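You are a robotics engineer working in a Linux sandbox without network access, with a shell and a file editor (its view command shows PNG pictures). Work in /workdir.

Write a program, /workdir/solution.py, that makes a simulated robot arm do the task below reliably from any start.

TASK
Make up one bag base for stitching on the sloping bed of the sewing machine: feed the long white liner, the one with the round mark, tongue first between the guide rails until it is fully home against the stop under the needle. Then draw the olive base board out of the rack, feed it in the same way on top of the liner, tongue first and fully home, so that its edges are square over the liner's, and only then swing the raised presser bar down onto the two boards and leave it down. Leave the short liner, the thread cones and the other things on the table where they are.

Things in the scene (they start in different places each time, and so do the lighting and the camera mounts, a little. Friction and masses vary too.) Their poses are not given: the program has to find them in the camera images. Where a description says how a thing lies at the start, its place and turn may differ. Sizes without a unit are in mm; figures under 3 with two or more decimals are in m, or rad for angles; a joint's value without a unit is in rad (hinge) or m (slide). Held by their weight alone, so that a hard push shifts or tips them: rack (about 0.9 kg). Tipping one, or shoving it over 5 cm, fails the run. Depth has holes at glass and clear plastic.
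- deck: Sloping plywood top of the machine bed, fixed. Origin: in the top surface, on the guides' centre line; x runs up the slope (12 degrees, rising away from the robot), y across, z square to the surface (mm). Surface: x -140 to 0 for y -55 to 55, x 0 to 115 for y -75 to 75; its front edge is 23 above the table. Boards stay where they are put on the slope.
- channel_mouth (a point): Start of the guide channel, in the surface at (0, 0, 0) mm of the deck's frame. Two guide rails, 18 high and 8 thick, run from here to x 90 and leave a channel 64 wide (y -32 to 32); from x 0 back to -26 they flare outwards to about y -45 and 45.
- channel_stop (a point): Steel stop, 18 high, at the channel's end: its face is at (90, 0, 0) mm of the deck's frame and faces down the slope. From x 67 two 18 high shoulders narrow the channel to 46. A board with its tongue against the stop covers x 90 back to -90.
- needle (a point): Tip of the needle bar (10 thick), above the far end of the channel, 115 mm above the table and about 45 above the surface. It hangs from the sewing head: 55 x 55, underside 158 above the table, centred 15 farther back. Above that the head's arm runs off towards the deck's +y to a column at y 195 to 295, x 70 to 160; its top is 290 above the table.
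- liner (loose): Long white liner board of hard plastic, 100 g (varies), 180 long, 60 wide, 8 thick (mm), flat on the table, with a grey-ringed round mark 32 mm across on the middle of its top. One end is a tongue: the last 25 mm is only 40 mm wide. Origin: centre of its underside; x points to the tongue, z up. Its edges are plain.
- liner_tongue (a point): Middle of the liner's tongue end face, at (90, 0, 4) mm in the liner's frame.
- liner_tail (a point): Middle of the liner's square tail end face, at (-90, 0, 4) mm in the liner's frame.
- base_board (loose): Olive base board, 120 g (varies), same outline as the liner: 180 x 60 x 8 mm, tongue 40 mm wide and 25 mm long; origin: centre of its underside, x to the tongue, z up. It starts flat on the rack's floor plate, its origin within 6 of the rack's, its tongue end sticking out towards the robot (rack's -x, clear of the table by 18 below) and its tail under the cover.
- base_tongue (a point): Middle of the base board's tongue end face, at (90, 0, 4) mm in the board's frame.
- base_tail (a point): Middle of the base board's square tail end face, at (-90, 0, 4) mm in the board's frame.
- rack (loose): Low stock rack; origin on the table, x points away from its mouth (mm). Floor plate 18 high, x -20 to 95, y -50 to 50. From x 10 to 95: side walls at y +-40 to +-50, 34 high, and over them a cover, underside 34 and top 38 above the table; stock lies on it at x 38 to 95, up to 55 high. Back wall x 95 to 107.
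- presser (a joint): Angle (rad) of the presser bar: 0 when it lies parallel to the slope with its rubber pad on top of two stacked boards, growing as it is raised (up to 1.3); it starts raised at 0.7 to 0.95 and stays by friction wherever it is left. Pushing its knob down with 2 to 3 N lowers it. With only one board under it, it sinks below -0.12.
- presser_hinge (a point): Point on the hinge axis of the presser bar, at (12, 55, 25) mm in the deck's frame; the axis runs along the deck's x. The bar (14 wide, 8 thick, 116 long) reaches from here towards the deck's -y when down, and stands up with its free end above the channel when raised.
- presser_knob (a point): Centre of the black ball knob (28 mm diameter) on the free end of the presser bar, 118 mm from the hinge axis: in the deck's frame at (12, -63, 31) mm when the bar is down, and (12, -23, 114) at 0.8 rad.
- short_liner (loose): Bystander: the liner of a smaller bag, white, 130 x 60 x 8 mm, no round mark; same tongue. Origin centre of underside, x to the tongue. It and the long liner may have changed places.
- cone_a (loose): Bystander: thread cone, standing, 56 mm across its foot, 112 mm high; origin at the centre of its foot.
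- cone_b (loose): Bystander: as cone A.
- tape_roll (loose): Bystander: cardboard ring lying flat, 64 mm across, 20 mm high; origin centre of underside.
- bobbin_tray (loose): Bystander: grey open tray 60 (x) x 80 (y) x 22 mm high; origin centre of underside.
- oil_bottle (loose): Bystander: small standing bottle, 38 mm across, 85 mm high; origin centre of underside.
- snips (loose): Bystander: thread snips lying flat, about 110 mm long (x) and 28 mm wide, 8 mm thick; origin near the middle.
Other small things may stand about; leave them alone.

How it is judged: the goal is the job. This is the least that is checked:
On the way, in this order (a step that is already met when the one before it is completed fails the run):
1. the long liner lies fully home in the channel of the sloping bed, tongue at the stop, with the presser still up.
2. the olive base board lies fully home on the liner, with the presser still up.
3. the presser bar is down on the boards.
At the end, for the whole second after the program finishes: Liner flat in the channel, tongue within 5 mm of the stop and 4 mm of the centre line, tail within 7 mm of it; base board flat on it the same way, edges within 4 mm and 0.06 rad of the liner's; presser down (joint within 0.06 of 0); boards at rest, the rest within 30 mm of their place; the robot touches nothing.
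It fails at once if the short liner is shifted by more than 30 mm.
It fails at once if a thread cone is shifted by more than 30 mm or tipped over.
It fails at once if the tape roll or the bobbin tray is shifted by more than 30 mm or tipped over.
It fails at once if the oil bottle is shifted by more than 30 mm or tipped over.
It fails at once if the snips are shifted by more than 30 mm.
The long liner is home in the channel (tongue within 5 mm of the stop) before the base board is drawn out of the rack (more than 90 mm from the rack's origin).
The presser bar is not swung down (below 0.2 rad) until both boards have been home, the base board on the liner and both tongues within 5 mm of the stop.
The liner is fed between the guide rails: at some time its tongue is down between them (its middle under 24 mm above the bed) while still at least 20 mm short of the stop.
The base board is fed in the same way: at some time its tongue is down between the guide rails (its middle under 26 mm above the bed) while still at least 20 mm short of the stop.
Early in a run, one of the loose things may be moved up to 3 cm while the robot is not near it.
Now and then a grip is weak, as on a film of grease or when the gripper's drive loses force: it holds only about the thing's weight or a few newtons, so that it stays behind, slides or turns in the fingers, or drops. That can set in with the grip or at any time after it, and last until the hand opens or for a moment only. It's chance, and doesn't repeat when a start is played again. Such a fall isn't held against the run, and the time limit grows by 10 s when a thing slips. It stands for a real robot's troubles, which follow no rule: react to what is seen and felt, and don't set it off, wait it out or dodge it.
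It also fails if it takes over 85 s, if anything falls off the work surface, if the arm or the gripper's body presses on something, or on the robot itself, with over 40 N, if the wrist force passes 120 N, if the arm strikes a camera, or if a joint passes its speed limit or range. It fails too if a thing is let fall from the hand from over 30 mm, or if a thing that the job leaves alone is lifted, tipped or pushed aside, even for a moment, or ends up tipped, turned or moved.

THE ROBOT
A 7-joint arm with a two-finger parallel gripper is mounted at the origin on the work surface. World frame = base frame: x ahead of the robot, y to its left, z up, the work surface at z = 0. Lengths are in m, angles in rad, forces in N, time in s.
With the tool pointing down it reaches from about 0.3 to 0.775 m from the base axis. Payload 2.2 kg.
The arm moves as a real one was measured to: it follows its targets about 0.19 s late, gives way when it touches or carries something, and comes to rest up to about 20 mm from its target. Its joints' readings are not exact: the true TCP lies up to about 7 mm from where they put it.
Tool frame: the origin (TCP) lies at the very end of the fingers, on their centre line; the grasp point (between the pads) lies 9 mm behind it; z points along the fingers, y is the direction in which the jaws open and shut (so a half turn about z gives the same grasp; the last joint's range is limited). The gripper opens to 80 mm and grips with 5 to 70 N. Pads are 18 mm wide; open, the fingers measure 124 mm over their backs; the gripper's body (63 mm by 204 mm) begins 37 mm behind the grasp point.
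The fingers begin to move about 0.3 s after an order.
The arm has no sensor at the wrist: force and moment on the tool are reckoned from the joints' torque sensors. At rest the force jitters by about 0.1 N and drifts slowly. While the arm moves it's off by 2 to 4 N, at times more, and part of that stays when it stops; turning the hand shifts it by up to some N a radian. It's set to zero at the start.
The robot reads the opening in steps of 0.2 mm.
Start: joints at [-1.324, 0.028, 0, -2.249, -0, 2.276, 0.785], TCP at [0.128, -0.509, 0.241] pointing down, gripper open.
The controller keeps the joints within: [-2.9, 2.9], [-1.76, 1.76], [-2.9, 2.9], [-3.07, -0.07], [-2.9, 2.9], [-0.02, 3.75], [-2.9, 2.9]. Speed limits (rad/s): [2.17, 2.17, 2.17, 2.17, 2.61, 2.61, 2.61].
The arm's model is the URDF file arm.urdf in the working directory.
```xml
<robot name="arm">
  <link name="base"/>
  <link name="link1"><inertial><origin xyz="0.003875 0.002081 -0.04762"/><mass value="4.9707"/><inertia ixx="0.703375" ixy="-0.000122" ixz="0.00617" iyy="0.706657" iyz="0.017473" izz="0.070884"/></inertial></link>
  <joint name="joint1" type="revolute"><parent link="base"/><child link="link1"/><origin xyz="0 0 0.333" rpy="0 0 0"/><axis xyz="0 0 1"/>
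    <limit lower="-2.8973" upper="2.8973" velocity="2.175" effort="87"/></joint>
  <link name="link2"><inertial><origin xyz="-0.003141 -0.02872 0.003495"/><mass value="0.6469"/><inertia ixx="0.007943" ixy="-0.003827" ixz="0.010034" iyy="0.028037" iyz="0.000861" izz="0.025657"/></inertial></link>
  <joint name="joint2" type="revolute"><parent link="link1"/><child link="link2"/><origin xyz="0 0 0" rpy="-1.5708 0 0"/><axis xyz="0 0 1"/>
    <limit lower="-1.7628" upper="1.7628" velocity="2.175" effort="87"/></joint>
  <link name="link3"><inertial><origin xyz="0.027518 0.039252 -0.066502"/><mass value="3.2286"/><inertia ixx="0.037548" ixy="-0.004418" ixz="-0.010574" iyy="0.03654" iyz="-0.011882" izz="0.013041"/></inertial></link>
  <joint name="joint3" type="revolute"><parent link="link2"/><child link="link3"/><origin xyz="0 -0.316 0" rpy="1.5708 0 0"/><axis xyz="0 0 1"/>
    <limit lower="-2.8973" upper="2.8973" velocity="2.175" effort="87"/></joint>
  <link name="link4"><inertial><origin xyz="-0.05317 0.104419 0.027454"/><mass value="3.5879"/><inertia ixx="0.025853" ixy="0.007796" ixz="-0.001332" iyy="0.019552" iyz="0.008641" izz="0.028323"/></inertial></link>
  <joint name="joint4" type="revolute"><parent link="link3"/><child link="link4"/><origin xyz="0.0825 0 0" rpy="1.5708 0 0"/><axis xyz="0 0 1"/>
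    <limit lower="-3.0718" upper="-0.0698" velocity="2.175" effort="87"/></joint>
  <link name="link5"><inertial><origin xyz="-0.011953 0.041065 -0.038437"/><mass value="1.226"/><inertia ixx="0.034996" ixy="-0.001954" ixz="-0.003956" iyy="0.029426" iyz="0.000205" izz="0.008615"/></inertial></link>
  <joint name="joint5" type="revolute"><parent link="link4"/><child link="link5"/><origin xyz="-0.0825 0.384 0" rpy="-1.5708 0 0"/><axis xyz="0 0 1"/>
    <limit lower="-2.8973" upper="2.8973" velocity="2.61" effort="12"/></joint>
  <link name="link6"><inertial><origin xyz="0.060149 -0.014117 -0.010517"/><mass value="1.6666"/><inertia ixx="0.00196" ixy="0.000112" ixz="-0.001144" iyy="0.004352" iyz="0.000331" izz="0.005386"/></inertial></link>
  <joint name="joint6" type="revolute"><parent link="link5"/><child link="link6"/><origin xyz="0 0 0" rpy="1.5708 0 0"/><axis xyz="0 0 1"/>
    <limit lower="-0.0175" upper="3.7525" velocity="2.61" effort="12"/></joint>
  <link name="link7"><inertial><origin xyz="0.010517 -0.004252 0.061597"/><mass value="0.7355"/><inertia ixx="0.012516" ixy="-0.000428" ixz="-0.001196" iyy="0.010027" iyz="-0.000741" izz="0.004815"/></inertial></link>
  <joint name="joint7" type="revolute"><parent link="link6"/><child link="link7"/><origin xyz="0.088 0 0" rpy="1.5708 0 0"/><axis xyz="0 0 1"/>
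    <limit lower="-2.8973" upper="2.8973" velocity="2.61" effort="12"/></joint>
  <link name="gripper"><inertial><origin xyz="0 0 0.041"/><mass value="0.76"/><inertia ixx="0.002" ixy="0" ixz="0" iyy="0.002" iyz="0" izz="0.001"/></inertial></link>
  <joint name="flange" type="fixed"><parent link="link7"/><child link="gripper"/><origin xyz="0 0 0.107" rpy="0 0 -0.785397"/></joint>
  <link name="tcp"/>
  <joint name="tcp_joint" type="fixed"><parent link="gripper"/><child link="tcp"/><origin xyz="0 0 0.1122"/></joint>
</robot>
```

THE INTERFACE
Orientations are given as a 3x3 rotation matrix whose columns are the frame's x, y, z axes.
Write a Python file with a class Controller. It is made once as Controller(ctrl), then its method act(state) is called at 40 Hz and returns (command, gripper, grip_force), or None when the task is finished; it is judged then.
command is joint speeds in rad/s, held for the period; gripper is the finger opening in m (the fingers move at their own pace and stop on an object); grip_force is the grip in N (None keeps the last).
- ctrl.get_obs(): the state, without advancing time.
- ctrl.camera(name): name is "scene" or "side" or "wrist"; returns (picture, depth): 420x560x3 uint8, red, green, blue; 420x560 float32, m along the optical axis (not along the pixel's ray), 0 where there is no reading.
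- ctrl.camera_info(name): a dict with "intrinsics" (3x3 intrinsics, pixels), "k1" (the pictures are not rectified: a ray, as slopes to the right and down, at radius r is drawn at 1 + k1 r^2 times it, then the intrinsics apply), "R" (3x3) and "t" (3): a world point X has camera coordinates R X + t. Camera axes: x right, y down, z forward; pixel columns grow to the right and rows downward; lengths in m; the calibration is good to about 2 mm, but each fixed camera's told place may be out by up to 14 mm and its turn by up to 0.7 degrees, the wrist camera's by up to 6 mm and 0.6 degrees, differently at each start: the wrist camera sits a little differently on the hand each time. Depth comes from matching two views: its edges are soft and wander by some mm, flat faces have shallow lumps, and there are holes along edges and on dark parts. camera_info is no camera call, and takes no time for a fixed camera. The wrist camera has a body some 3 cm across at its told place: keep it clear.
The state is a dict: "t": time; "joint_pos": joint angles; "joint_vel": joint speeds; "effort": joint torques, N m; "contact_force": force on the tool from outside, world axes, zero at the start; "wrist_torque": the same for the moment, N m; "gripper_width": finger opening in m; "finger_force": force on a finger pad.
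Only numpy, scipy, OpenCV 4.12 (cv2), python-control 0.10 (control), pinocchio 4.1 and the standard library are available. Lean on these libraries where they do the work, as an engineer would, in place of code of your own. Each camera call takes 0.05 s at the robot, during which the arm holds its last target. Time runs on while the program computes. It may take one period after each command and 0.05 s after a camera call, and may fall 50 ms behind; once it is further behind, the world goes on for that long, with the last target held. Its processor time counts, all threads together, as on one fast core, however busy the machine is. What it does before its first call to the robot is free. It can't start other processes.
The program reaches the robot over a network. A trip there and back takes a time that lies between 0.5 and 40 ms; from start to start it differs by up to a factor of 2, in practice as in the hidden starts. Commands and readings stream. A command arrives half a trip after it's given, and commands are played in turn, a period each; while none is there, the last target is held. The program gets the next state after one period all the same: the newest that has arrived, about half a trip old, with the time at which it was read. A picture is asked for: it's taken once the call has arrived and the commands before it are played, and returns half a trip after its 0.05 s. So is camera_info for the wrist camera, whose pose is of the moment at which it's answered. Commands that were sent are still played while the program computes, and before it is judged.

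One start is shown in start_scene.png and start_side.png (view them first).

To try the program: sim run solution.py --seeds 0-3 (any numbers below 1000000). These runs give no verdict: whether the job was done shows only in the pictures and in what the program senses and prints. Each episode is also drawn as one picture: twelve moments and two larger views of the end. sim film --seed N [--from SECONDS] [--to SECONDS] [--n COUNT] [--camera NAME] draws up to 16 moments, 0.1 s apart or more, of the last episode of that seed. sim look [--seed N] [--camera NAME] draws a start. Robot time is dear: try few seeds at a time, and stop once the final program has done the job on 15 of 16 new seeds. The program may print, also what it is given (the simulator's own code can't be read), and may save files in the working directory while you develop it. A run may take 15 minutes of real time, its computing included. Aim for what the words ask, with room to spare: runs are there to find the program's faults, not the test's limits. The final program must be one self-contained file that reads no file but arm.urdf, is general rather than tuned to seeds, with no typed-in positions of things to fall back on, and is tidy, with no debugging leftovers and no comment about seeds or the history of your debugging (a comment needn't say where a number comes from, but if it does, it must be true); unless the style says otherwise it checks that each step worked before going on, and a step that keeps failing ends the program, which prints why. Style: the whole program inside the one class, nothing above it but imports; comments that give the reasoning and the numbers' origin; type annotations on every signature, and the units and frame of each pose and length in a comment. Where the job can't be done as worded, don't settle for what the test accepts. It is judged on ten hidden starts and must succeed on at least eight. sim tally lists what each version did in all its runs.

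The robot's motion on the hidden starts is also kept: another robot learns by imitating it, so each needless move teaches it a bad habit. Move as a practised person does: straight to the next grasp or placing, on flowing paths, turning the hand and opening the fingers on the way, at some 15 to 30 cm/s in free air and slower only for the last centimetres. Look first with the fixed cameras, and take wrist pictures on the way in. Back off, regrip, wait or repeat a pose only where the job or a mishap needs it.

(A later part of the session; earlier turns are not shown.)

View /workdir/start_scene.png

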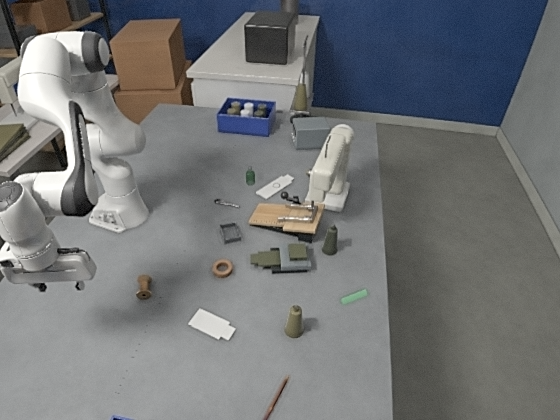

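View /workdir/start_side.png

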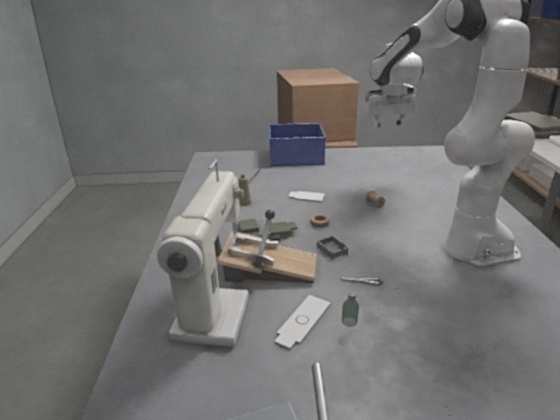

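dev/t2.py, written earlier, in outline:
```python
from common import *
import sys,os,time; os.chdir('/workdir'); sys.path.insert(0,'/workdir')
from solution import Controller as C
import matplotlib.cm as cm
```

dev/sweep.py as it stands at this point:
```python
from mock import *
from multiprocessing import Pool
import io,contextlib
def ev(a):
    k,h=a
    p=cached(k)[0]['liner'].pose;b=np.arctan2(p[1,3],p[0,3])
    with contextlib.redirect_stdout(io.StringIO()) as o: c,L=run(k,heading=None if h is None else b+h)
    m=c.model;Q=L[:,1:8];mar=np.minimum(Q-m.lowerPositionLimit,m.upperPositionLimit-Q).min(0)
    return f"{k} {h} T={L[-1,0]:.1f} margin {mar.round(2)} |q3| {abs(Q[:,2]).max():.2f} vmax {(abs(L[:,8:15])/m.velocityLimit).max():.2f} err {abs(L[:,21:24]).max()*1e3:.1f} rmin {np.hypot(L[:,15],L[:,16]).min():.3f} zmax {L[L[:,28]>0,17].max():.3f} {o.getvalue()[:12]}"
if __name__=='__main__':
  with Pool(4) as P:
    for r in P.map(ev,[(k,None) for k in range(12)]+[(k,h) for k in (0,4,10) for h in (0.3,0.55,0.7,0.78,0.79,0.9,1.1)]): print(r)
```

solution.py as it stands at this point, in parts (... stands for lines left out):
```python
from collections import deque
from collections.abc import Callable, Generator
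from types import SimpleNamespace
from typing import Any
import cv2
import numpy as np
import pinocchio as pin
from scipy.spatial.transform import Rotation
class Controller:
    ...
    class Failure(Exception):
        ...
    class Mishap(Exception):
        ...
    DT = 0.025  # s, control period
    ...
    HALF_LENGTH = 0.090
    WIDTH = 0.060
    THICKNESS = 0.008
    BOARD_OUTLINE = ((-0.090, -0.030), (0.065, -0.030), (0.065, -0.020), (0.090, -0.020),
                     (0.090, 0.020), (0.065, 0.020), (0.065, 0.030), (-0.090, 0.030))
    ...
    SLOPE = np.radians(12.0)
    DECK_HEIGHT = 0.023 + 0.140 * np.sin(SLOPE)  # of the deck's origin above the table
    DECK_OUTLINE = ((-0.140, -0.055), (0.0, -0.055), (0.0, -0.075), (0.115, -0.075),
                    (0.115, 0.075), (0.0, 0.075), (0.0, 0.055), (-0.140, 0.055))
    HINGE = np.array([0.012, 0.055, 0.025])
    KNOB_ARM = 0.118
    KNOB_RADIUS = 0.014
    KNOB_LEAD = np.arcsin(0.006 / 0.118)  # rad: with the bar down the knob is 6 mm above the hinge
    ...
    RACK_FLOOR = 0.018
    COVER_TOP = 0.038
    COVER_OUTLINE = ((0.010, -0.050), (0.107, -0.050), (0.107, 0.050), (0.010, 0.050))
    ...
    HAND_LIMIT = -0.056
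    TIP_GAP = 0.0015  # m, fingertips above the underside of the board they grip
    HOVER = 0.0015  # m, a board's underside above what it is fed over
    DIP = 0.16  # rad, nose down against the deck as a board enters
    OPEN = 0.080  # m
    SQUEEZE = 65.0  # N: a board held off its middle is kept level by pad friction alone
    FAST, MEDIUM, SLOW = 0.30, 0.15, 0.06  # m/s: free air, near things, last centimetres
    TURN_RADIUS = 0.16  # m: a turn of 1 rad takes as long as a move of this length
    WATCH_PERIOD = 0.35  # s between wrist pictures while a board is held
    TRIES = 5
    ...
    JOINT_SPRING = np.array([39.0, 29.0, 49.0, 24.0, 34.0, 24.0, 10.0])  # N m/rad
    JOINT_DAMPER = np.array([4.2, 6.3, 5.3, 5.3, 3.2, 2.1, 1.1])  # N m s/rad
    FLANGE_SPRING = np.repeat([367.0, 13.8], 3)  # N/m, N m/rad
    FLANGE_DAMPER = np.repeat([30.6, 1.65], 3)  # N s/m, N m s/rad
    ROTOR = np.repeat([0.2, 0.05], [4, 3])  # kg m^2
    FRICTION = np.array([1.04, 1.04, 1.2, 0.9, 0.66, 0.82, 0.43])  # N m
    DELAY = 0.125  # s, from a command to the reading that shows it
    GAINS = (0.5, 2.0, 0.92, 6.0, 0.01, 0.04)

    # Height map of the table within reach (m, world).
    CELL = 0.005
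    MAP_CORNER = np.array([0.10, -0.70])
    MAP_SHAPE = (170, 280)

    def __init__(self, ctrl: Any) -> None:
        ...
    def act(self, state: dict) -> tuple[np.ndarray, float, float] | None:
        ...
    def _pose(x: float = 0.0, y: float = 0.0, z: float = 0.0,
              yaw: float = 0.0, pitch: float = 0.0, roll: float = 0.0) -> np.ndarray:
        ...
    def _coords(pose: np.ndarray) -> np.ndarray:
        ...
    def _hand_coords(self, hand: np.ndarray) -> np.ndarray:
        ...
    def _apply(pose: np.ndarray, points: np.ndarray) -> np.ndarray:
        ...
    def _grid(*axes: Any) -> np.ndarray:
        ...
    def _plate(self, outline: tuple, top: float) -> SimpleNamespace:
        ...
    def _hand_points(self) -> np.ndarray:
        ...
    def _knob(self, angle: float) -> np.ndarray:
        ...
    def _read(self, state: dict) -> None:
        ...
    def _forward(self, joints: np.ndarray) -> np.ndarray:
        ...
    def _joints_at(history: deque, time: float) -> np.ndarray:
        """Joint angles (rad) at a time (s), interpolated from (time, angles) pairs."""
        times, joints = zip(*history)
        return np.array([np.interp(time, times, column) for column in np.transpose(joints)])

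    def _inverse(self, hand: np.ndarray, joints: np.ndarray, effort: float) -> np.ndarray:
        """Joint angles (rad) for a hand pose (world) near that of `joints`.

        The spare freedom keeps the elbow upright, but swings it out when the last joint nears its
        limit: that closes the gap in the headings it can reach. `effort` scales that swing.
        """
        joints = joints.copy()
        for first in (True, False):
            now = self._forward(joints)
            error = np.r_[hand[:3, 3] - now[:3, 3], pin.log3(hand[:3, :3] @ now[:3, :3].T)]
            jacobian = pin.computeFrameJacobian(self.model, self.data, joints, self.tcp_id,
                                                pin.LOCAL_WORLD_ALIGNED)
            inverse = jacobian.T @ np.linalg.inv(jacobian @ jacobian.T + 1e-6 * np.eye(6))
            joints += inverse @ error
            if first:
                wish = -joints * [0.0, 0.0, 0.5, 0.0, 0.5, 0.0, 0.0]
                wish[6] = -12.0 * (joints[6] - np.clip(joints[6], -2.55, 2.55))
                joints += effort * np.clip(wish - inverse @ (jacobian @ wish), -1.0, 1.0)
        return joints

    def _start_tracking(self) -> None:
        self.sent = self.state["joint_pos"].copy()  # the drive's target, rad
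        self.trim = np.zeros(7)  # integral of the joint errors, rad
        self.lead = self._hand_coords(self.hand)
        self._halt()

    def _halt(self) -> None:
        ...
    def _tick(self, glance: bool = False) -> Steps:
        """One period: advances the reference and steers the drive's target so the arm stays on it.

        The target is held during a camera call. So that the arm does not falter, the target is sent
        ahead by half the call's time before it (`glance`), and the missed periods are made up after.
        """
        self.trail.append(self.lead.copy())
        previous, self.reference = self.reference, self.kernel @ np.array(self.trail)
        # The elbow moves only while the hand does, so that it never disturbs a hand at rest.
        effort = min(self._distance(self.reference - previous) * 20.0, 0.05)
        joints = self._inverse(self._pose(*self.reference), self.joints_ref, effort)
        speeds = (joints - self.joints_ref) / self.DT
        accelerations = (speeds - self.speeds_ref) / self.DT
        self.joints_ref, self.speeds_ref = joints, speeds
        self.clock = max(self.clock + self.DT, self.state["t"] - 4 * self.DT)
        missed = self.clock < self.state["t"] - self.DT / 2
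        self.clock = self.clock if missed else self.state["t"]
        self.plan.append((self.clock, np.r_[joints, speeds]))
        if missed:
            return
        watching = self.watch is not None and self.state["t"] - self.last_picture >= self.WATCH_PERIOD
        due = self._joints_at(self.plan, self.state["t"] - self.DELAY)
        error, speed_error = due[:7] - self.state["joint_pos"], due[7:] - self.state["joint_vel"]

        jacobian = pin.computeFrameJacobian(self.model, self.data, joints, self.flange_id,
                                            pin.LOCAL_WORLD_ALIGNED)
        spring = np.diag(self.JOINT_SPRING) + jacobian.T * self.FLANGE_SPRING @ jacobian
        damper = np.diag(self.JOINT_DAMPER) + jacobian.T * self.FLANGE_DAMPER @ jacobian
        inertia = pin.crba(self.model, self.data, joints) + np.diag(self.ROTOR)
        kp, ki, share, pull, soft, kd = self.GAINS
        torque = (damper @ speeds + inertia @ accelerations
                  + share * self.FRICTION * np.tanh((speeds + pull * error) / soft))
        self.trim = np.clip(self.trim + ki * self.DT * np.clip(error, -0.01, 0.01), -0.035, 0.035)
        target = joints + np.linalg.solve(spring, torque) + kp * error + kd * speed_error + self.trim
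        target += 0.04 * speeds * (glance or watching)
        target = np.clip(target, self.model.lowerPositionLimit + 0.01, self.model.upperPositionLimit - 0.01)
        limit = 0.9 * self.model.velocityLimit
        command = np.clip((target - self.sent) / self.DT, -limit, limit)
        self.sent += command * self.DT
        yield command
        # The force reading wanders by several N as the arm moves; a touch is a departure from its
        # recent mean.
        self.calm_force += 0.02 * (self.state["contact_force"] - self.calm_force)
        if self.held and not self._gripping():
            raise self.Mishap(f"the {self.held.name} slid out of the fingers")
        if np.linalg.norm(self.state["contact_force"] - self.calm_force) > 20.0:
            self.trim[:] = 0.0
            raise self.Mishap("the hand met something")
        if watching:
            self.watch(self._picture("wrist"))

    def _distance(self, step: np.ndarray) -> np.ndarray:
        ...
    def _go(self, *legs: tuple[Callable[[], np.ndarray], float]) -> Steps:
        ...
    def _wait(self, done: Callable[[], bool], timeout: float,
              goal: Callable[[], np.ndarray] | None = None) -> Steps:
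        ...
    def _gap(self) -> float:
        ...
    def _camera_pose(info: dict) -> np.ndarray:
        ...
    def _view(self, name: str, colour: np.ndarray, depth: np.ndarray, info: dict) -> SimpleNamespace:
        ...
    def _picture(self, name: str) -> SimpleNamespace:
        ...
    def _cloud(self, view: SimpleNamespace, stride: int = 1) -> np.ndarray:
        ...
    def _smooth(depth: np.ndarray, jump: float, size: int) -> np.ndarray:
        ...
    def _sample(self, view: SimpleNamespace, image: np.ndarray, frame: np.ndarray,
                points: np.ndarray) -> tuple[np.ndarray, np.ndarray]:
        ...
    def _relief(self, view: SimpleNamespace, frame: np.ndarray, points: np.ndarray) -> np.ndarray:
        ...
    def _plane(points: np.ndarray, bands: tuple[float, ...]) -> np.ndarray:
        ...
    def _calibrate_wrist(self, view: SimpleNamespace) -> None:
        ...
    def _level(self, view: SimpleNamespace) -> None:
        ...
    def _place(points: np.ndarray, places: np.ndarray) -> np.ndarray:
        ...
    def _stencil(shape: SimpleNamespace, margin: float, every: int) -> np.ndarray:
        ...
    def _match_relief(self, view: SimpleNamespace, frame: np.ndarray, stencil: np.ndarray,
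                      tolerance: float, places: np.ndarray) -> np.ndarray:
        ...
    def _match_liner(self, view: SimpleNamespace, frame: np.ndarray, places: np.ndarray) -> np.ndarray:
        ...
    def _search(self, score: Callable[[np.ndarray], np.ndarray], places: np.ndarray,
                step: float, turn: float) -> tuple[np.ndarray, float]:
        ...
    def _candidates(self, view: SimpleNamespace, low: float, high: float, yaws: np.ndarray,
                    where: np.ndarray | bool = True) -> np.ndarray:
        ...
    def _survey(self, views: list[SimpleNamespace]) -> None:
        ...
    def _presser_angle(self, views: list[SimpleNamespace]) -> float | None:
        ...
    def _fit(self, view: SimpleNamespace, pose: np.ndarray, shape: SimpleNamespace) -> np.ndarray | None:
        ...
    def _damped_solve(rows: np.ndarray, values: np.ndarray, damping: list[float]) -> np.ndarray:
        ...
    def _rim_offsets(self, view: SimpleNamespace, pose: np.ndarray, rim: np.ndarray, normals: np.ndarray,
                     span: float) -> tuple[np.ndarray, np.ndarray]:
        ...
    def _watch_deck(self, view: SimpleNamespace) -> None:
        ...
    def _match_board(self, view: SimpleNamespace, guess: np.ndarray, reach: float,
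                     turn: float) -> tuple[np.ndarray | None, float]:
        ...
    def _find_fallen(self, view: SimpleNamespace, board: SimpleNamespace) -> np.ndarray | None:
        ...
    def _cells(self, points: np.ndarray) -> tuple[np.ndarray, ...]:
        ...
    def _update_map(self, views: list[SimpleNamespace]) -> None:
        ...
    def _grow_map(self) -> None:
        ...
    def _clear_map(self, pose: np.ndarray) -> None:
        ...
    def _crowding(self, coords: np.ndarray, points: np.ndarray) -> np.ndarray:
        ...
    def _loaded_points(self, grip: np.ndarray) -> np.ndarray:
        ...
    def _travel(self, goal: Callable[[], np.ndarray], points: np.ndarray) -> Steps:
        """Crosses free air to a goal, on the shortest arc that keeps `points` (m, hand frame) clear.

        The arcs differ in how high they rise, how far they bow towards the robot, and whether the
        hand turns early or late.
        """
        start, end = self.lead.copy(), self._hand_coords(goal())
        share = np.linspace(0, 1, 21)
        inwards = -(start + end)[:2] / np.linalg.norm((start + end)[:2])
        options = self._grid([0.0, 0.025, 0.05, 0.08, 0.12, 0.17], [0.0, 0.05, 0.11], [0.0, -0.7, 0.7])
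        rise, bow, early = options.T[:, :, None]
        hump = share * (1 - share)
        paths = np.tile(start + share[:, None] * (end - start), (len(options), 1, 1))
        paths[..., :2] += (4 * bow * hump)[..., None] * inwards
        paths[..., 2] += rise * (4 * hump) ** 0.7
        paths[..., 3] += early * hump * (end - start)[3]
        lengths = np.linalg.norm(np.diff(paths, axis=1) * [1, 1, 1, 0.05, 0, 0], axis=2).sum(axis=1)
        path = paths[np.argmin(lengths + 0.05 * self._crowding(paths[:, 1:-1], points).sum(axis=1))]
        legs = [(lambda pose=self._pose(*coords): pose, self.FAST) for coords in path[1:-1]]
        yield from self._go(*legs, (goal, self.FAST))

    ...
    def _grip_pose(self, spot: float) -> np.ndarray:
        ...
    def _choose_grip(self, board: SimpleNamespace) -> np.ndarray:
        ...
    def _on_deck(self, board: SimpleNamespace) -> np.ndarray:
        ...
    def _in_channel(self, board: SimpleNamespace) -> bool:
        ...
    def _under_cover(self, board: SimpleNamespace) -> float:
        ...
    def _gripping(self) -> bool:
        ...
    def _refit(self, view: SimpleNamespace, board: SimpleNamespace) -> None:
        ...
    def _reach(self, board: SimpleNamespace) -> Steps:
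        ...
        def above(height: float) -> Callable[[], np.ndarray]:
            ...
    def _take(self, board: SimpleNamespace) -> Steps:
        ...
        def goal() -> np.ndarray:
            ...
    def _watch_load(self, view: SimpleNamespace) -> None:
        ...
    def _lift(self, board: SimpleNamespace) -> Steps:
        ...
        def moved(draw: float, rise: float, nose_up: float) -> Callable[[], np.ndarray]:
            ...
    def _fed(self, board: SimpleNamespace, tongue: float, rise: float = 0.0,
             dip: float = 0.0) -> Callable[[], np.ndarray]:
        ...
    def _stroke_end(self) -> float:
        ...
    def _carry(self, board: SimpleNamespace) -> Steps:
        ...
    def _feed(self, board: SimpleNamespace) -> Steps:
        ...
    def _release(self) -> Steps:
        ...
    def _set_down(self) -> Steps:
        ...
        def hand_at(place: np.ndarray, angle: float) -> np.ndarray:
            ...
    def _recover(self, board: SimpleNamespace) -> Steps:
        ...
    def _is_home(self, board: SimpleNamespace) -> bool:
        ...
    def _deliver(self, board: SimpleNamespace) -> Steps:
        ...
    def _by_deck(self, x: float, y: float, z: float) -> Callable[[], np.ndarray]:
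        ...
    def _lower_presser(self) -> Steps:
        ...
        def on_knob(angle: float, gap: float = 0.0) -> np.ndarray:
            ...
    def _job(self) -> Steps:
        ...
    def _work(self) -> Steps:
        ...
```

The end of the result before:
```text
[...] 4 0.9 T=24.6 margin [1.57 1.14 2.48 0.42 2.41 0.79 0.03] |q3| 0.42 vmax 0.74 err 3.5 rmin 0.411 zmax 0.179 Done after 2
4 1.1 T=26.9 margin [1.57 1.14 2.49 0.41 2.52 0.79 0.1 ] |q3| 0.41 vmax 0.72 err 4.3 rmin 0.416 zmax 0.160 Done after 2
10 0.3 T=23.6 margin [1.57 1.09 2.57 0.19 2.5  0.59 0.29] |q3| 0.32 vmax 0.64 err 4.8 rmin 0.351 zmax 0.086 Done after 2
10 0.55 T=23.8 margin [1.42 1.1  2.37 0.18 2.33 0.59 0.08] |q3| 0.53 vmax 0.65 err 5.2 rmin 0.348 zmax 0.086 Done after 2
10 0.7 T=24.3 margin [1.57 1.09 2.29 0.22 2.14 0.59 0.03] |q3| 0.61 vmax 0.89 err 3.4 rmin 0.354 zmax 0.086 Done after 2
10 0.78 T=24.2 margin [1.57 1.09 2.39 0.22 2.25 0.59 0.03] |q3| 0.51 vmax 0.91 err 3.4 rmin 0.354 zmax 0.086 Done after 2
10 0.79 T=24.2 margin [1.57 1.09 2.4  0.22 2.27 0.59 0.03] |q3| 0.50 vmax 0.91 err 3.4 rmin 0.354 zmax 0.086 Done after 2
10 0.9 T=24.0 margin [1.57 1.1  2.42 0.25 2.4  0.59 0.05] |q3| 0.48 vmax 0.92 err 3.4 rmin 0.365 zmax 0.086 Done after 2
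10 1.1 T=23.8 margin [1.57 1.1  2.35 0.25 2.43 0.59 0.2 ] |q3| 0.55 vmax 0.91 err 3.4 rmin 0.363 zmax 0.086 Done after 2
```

```bash
cd /workdir/dev; cat > t3.py <<'E'
from t2 import *
c=C(None)
for r in (0.42,0.5,0.6,0.7):
  o=[]
  for q3 in (0,0.3,0.6,0.9,1.2):
    q=np.array([-q3*0.8,0.6,q3,-2,0,2.5,0.785]);H=c._pose(r,0,0.003)
    for _ in range(80):
        n=c._forward(q);e=np.r_[H[:3,3]-n[:3,3],pin.log3(H[:3,:3]@n[:3,:3].T)]
        J=pin.computeFrameJacobian(c.model,c.data,q,c.tcp_id,pin.LOCAL_WORLD_ALIGNED);J[:,2]=0;q+=0.5*np.linalg.pinv(J)@e
    o.append(f'q3 {q3}: q1 {q[0]:.2f} q5 {q[4]:.2f} dq7 {q[6]-0.785:.2f}')
  print(r,' | '.join(o))
E
python3 t3.py
```

```text
0.42 q3 0: q1 -0.00 q5 -0.00 dq7 0.00 | q3 0.3: q1 -0.44 q5 -0.68 dq7 0.51 | q3 0.6: q1 -0.79 q5 -1.05 dq7 0.76 | q3 0.9: q1 -1.13 q5 -1.32 dq7 0.91 | q3 1.2: q1 -1.47 q5 -1.65 dq7 0.96
0.5 q3 0: q1 -0.00 q5 -0.00 dq7 0.00 | q3 0.3: q1 -0.37 q5 -0.50 dq7 0.36 | q3 0.6: q1 -0.71 q5 -0.89 dq7 0.62 | q3 0.9: q1 -1.02 q5 -1.21 dq7 0.79 | q3 1.2: q1 -1.29 q5 -1.56 dq7 0.87
0.6 q3 0: q1 -0.00 q5 -0.00 dq7 0.00 | q3 0.3: q1 -0.32 q5 -0.41 dq7 0.27 | q3 0.6: q1 -0.61 q5 -0.78 dq7 0.50 | q3 0.9: q1 -0.87 q5 -1.12 dq7 0.66 | q3 1.2: q1 -1.07 q5 -1.47 dq7 0.75
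0.7 q3 0: q1 0.00 q5 -0.00 dq7 0.00 | q3 0.3: q1 -0.25 q5 -0.36 dq7 0.20 | q3 0.6: q1 -0.48 q5 -0.72 dq7 0.38 | q3 0.9: q1 -0.67 q5 -1.06 dq7 0.50 | q3 1.2: q1 -0.81 q5 -1.40 dq7 0.57
```

```bash
cd /workdir; python3 - <<'E'
s=open('solution.py').read()
def rep(a,b):
    global s
    assert s.count(a)==1,(s.count(a),a)
    s=s.replace(a,b)
rep('''        The spare freedom keeps the elbow upright, but swings it out when the last joint nears its
        limit: that closes the gap in the headings it can reach. `effort` scales that swing.
''','''        The spare freedom swings the elbow towards `self.elbow` and keeps the last joint off its
        limit, by at most `effort` rad.
''')
rep('''                wish = -joints * [0.0, 0.0, 0.5, 0.0, 0.5, 0.0, 0.0]
                wish[6] = -12.0 * (joints[6] - np.clip(joints[6], -2.55, 2.55))
                joints += effort * np.clip(wish - inverse @ (jacobian @ wish), -1.0, 1.0)
''','''                wish = np.zeros(7)
                wish[2] = 8.0 * (self.elbow - joints[2])
                wish[4] = 4.0 * (-1.3 * self.elbow - joints[4])  # joint 5 turns against the swing
                wish[6] = 100.0 * (np.clip(joints[6], -2.62, 2.62) - joints[6])
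                swing = wish - inverse @ (jacobian @ wish)
                joints += effort * swing / max(np.abs(swing).max(), 1.0)
''')
rep("effort = min(self._distance(self.reference - previous) * 20.0, 0.05)","effort = 2.5 * self._distance(self.reference - previous)")
rep('''        share = np.linspace(0, 1, 21)
''','''        # The last joint covers only 5.8 rad of headings. Swinging the elbow by 1 rad gains it about
        # 0.7 rad more, which closes the gap.
        last_joint = np.arctan2(end[1], end[0]) + np.pi / 4 - end[3]
        self.elbow = (np.clip(last_joint, -2.6, 2.6) - last_joint) / 0.7
        share = np.linspace(0, 1, 21)
''')
rep("        self.trim = np.zeros(7)","        self.elbow = 0.0  # the wished angle of joint 3, rad\n        self.trim = np.zeros(7)")
rep("GAINS = (0.5, 2.0, 0.92, 6.0, 0.01, 0.04)","GAINS = (0.7, 2.0, 0.9, 6.0, 0.01, 0.09)")
open('solution.py','w').write(s)
E
cd dev; OMP_NUM_THREADS=1 python3 sweep.py
```

```text
0 None T=24.3 margin [1.57 0.98 2.69 0.2  2.67 0.54 0.68] |q3| 0.21 vmax 0.85 err 5.7 rmin 0.355 zmax 0.138 Done after 2
1 None T=25.4 margin [1.57 1.1  2.71 0.24 2.69 0.66 0.7 ] |q3| 0.19 vmax 0.79 err 5.2 rmin 0.366 zmax 0.085 Done after 2
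2 None T=25.8 margin [1.57 0.93 2.69 0.27 2.66 0.7  0.94] |q3| 0.21 vmax 0.85 err 4.0 rmin 0.358 zmax 0.139 Done after 2
3 None T=24.5 margin [1.57 0.9  2.62 0.25 2.52 0.61 0.88] |q3| 0.28 vmax 0.65 err 7.5 rmin 0.377 zmax 0.111 Done after 2
4 None T=23.8 margin [1.57 1.11 2.7  0.5  2.65 0.79 1.11] |q3| 0.19 vmax 0.75 err 3.7 rmin 0.438 zmax 0.160 Done after 2
5 None T=25.3 margin [1.57 0.91 2.71 0.27 2.69 0.6  0.52] |q3| 0.19 vmax 0.88 err 8.5 rmin 0.366 zmax 0.110 Done after 2
6 None T=24.4 margin [1.57 0.98 2.76 0.22 2.69 0.64 0.48] |q3| 0.14 vmax 0.88 err 6.7 rmin 0.348 zmax 0.086 Done after 2
7 None T=23.7 margin [1.57 1.09 2.64 0.23 2.62 0.62 0.89] |q3| 0.25 vmax 0.69 err 4.9 rmin 0.360 zmax 0.086 Done after 2
8 None T=28.5 margin [1.57 1.05 2.52 0.17 2.48 0.61 0.25] |q3| 0.37 vmax 0.73 err 4.4 rmin 0.345 zmax 0.086 Done after 2
9 None T=25.9 margin [1.57 1.1  2.5  0.24 2.48 0.6  0.23] |q3| 0.39 vmax 0.87 err 5.2 rmin 0.352 zmax 0.111 Done after 2
10 None T=23.4 margin [1.57 1.05 2.65 0.29 2.64 0.58 0.81] |q3| 0.25 vmax 0.71 err 4.7 rmin 0.383 zmax 0.086 Done after 2
11 None T=24.1 margin [1.57 0.88 2.62 0.2  2.59 0.68 1.11] |q3| 0.28 vmax 0.74 err 8.4 rmin 0.353 zmax 0.179 Done after 2
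0 0.3 T=23.5 margin [1.57 1.09 2.68 0.24 2.67 0.54 0.28] |q3| 0.22 vmax 0.75 err 4.1 rmin 0.359 zmax 0.108 Done after 2
0 0.55 T=23.7 margin [1.41 1.07 2.25 0.19 2.22 0.54 0.2 ] |q3| 0.64 vmax 0.75 err 6.5 rmin 0.363 zmax 0.108 Done after 2
0 0.7 T=25.2 margin [1.57 0.97 2.19 0.21 2.02 0.54 0.07] |q3| 0.71 vmax 0.86 err 6.0 rmin 0.364 zmax 0.141 Done after 2
0 0.78 T=25.8 margin [1.39 0.8  2.04 0.3  1.97 0.54 0.24] |q3| 0.86 vmax 0.75 err 6.6 rmin 0.368 zmax 0.089 Done after 2
0 0.79 T=27.5 margin [1.57 0.82 2.13 0.13 1.99 0.54 0.09] |q3| 0.76 vmax 0.87 err 5.1 rmin 0.320 zmax 0.142 Done after 2
0 0.9 T=25.2 margin [1.57 1.05 2.36 0.22 2.31 0.54 0.22] |q3| 0.54 vmax 0.87 err 3.5 rmin 0.366 zmax 0.140 Done after 2
0 1.1 T=27.3 margin [1.57 0.98 2.5  0.12 2.47 0.54 0.26] |q3| 0.40 vmax 0.86 err 3.8 rmin 0.318 zmax 0.113 Done after 2
4 0.3 T=24.6 margin [1.53 1.15 2.67 0.16 2.65 0.79 0.27] |q3| 0.23 vmax 0.75 err 3.7 rmin 0.340 zmax 0.178 Done after 2
4 0.55 T=26.8 margin [1.35 1.14 2.3  0.4  2.32 0.79 0.22] |q3| 0.60 vmax 0.72 err 6.0 rmin 0.417 zmax 0.181 Done after 2
4 0.7 T=24.9 margin [ 1.1   1.08  1.9   0.23  1.91  0.79 -0.01] |q3| 1.00 vmax 0.91 err 61.4 rmin 0.360 zmax 0.182 Done after 2
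4 0.78 T=24.6 margin [1.57 1.15 2.31 0.39 2.14 0.79 0.08] |q3| 0.59 vmax 0.76 err 4.4 rmin 0.404 zmax 0.179 Done after 2
4 0.79 T=24.6 margin [1.57 1.15 2.3  0.4  2.14 0.79 0.09] |q3| 0.59 vmax 0.75 err 4.2 rmin 0.406 zmax 0.179 Done after 2
4 0.9 T=24.6 margin [1.57 1.15 2.39 0.42 2.29 0.79 0.17] |q3| 0.51 vmax 0.75 err 3.7 rmin 0.411 zmax 0.180 Done after 2
4 1.1 T=26.8 margin [1.57 1.15 2.54 0.41 2.49 0.79 0.23] |q3| 0.36 vmax 0.81 err 3.7 rmin 0.416 zmax 0.160 Done after 2
10 0.3 T=23.6 margin [1.52 1.1  2.65 0.18 2.64 0.58 0.29] |q3| 0.25 vmax 0.71 err 4.8 rmin 0.351 zmax 0.086 Done after 2
10 0.55 T=23.8 margin [1.17 1.1  2.16 0.17 2.16 0.58 0.23] |q3| 0.74 vmax 0.71 err 5.6 rmin 0.347 zmax 0.086 Done after 2
10 0.7 T=24.2 margin [1.57 1.1  2.24 0.22 2.04 0.58 0.05] |q3| 0.66 vmax 0.89 err 5.3 rmin 0.355 zmax 0.086 Done after 2
10 0.78 T=24.1 margin [1.57 1.1  2.27 0.22 2.13 0.58 0.13] |q3| 0.63 vmax 0.89 err 3.4 rmin 0.355 zmax 0.086 Done after 2
10 0.79 T=24.1 margin [1.57 1.1  2.27 0.22 2.14 0.58 0.13] |q3| 0.62 vmax 0.89 err 3.5 rmin 0.355 zmax 0.086 Done after 2
10 0.9 T=24.0 margin [1.57 1.1  2.37 0.25 2.3  0.58 0.2 ] |q3| 0.52 vmax 0.90 err 3.4 rmin 0.365 zmax 0.086 Done after 2
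10 1.1 T=23.7 margin [1.57 1.1  2.65 0.24 2.64 0.58 0.26] |q3| 0.25 vmax 0.91 err 3.4 rmin 0.363 zmax 0.086 Done after 2
```

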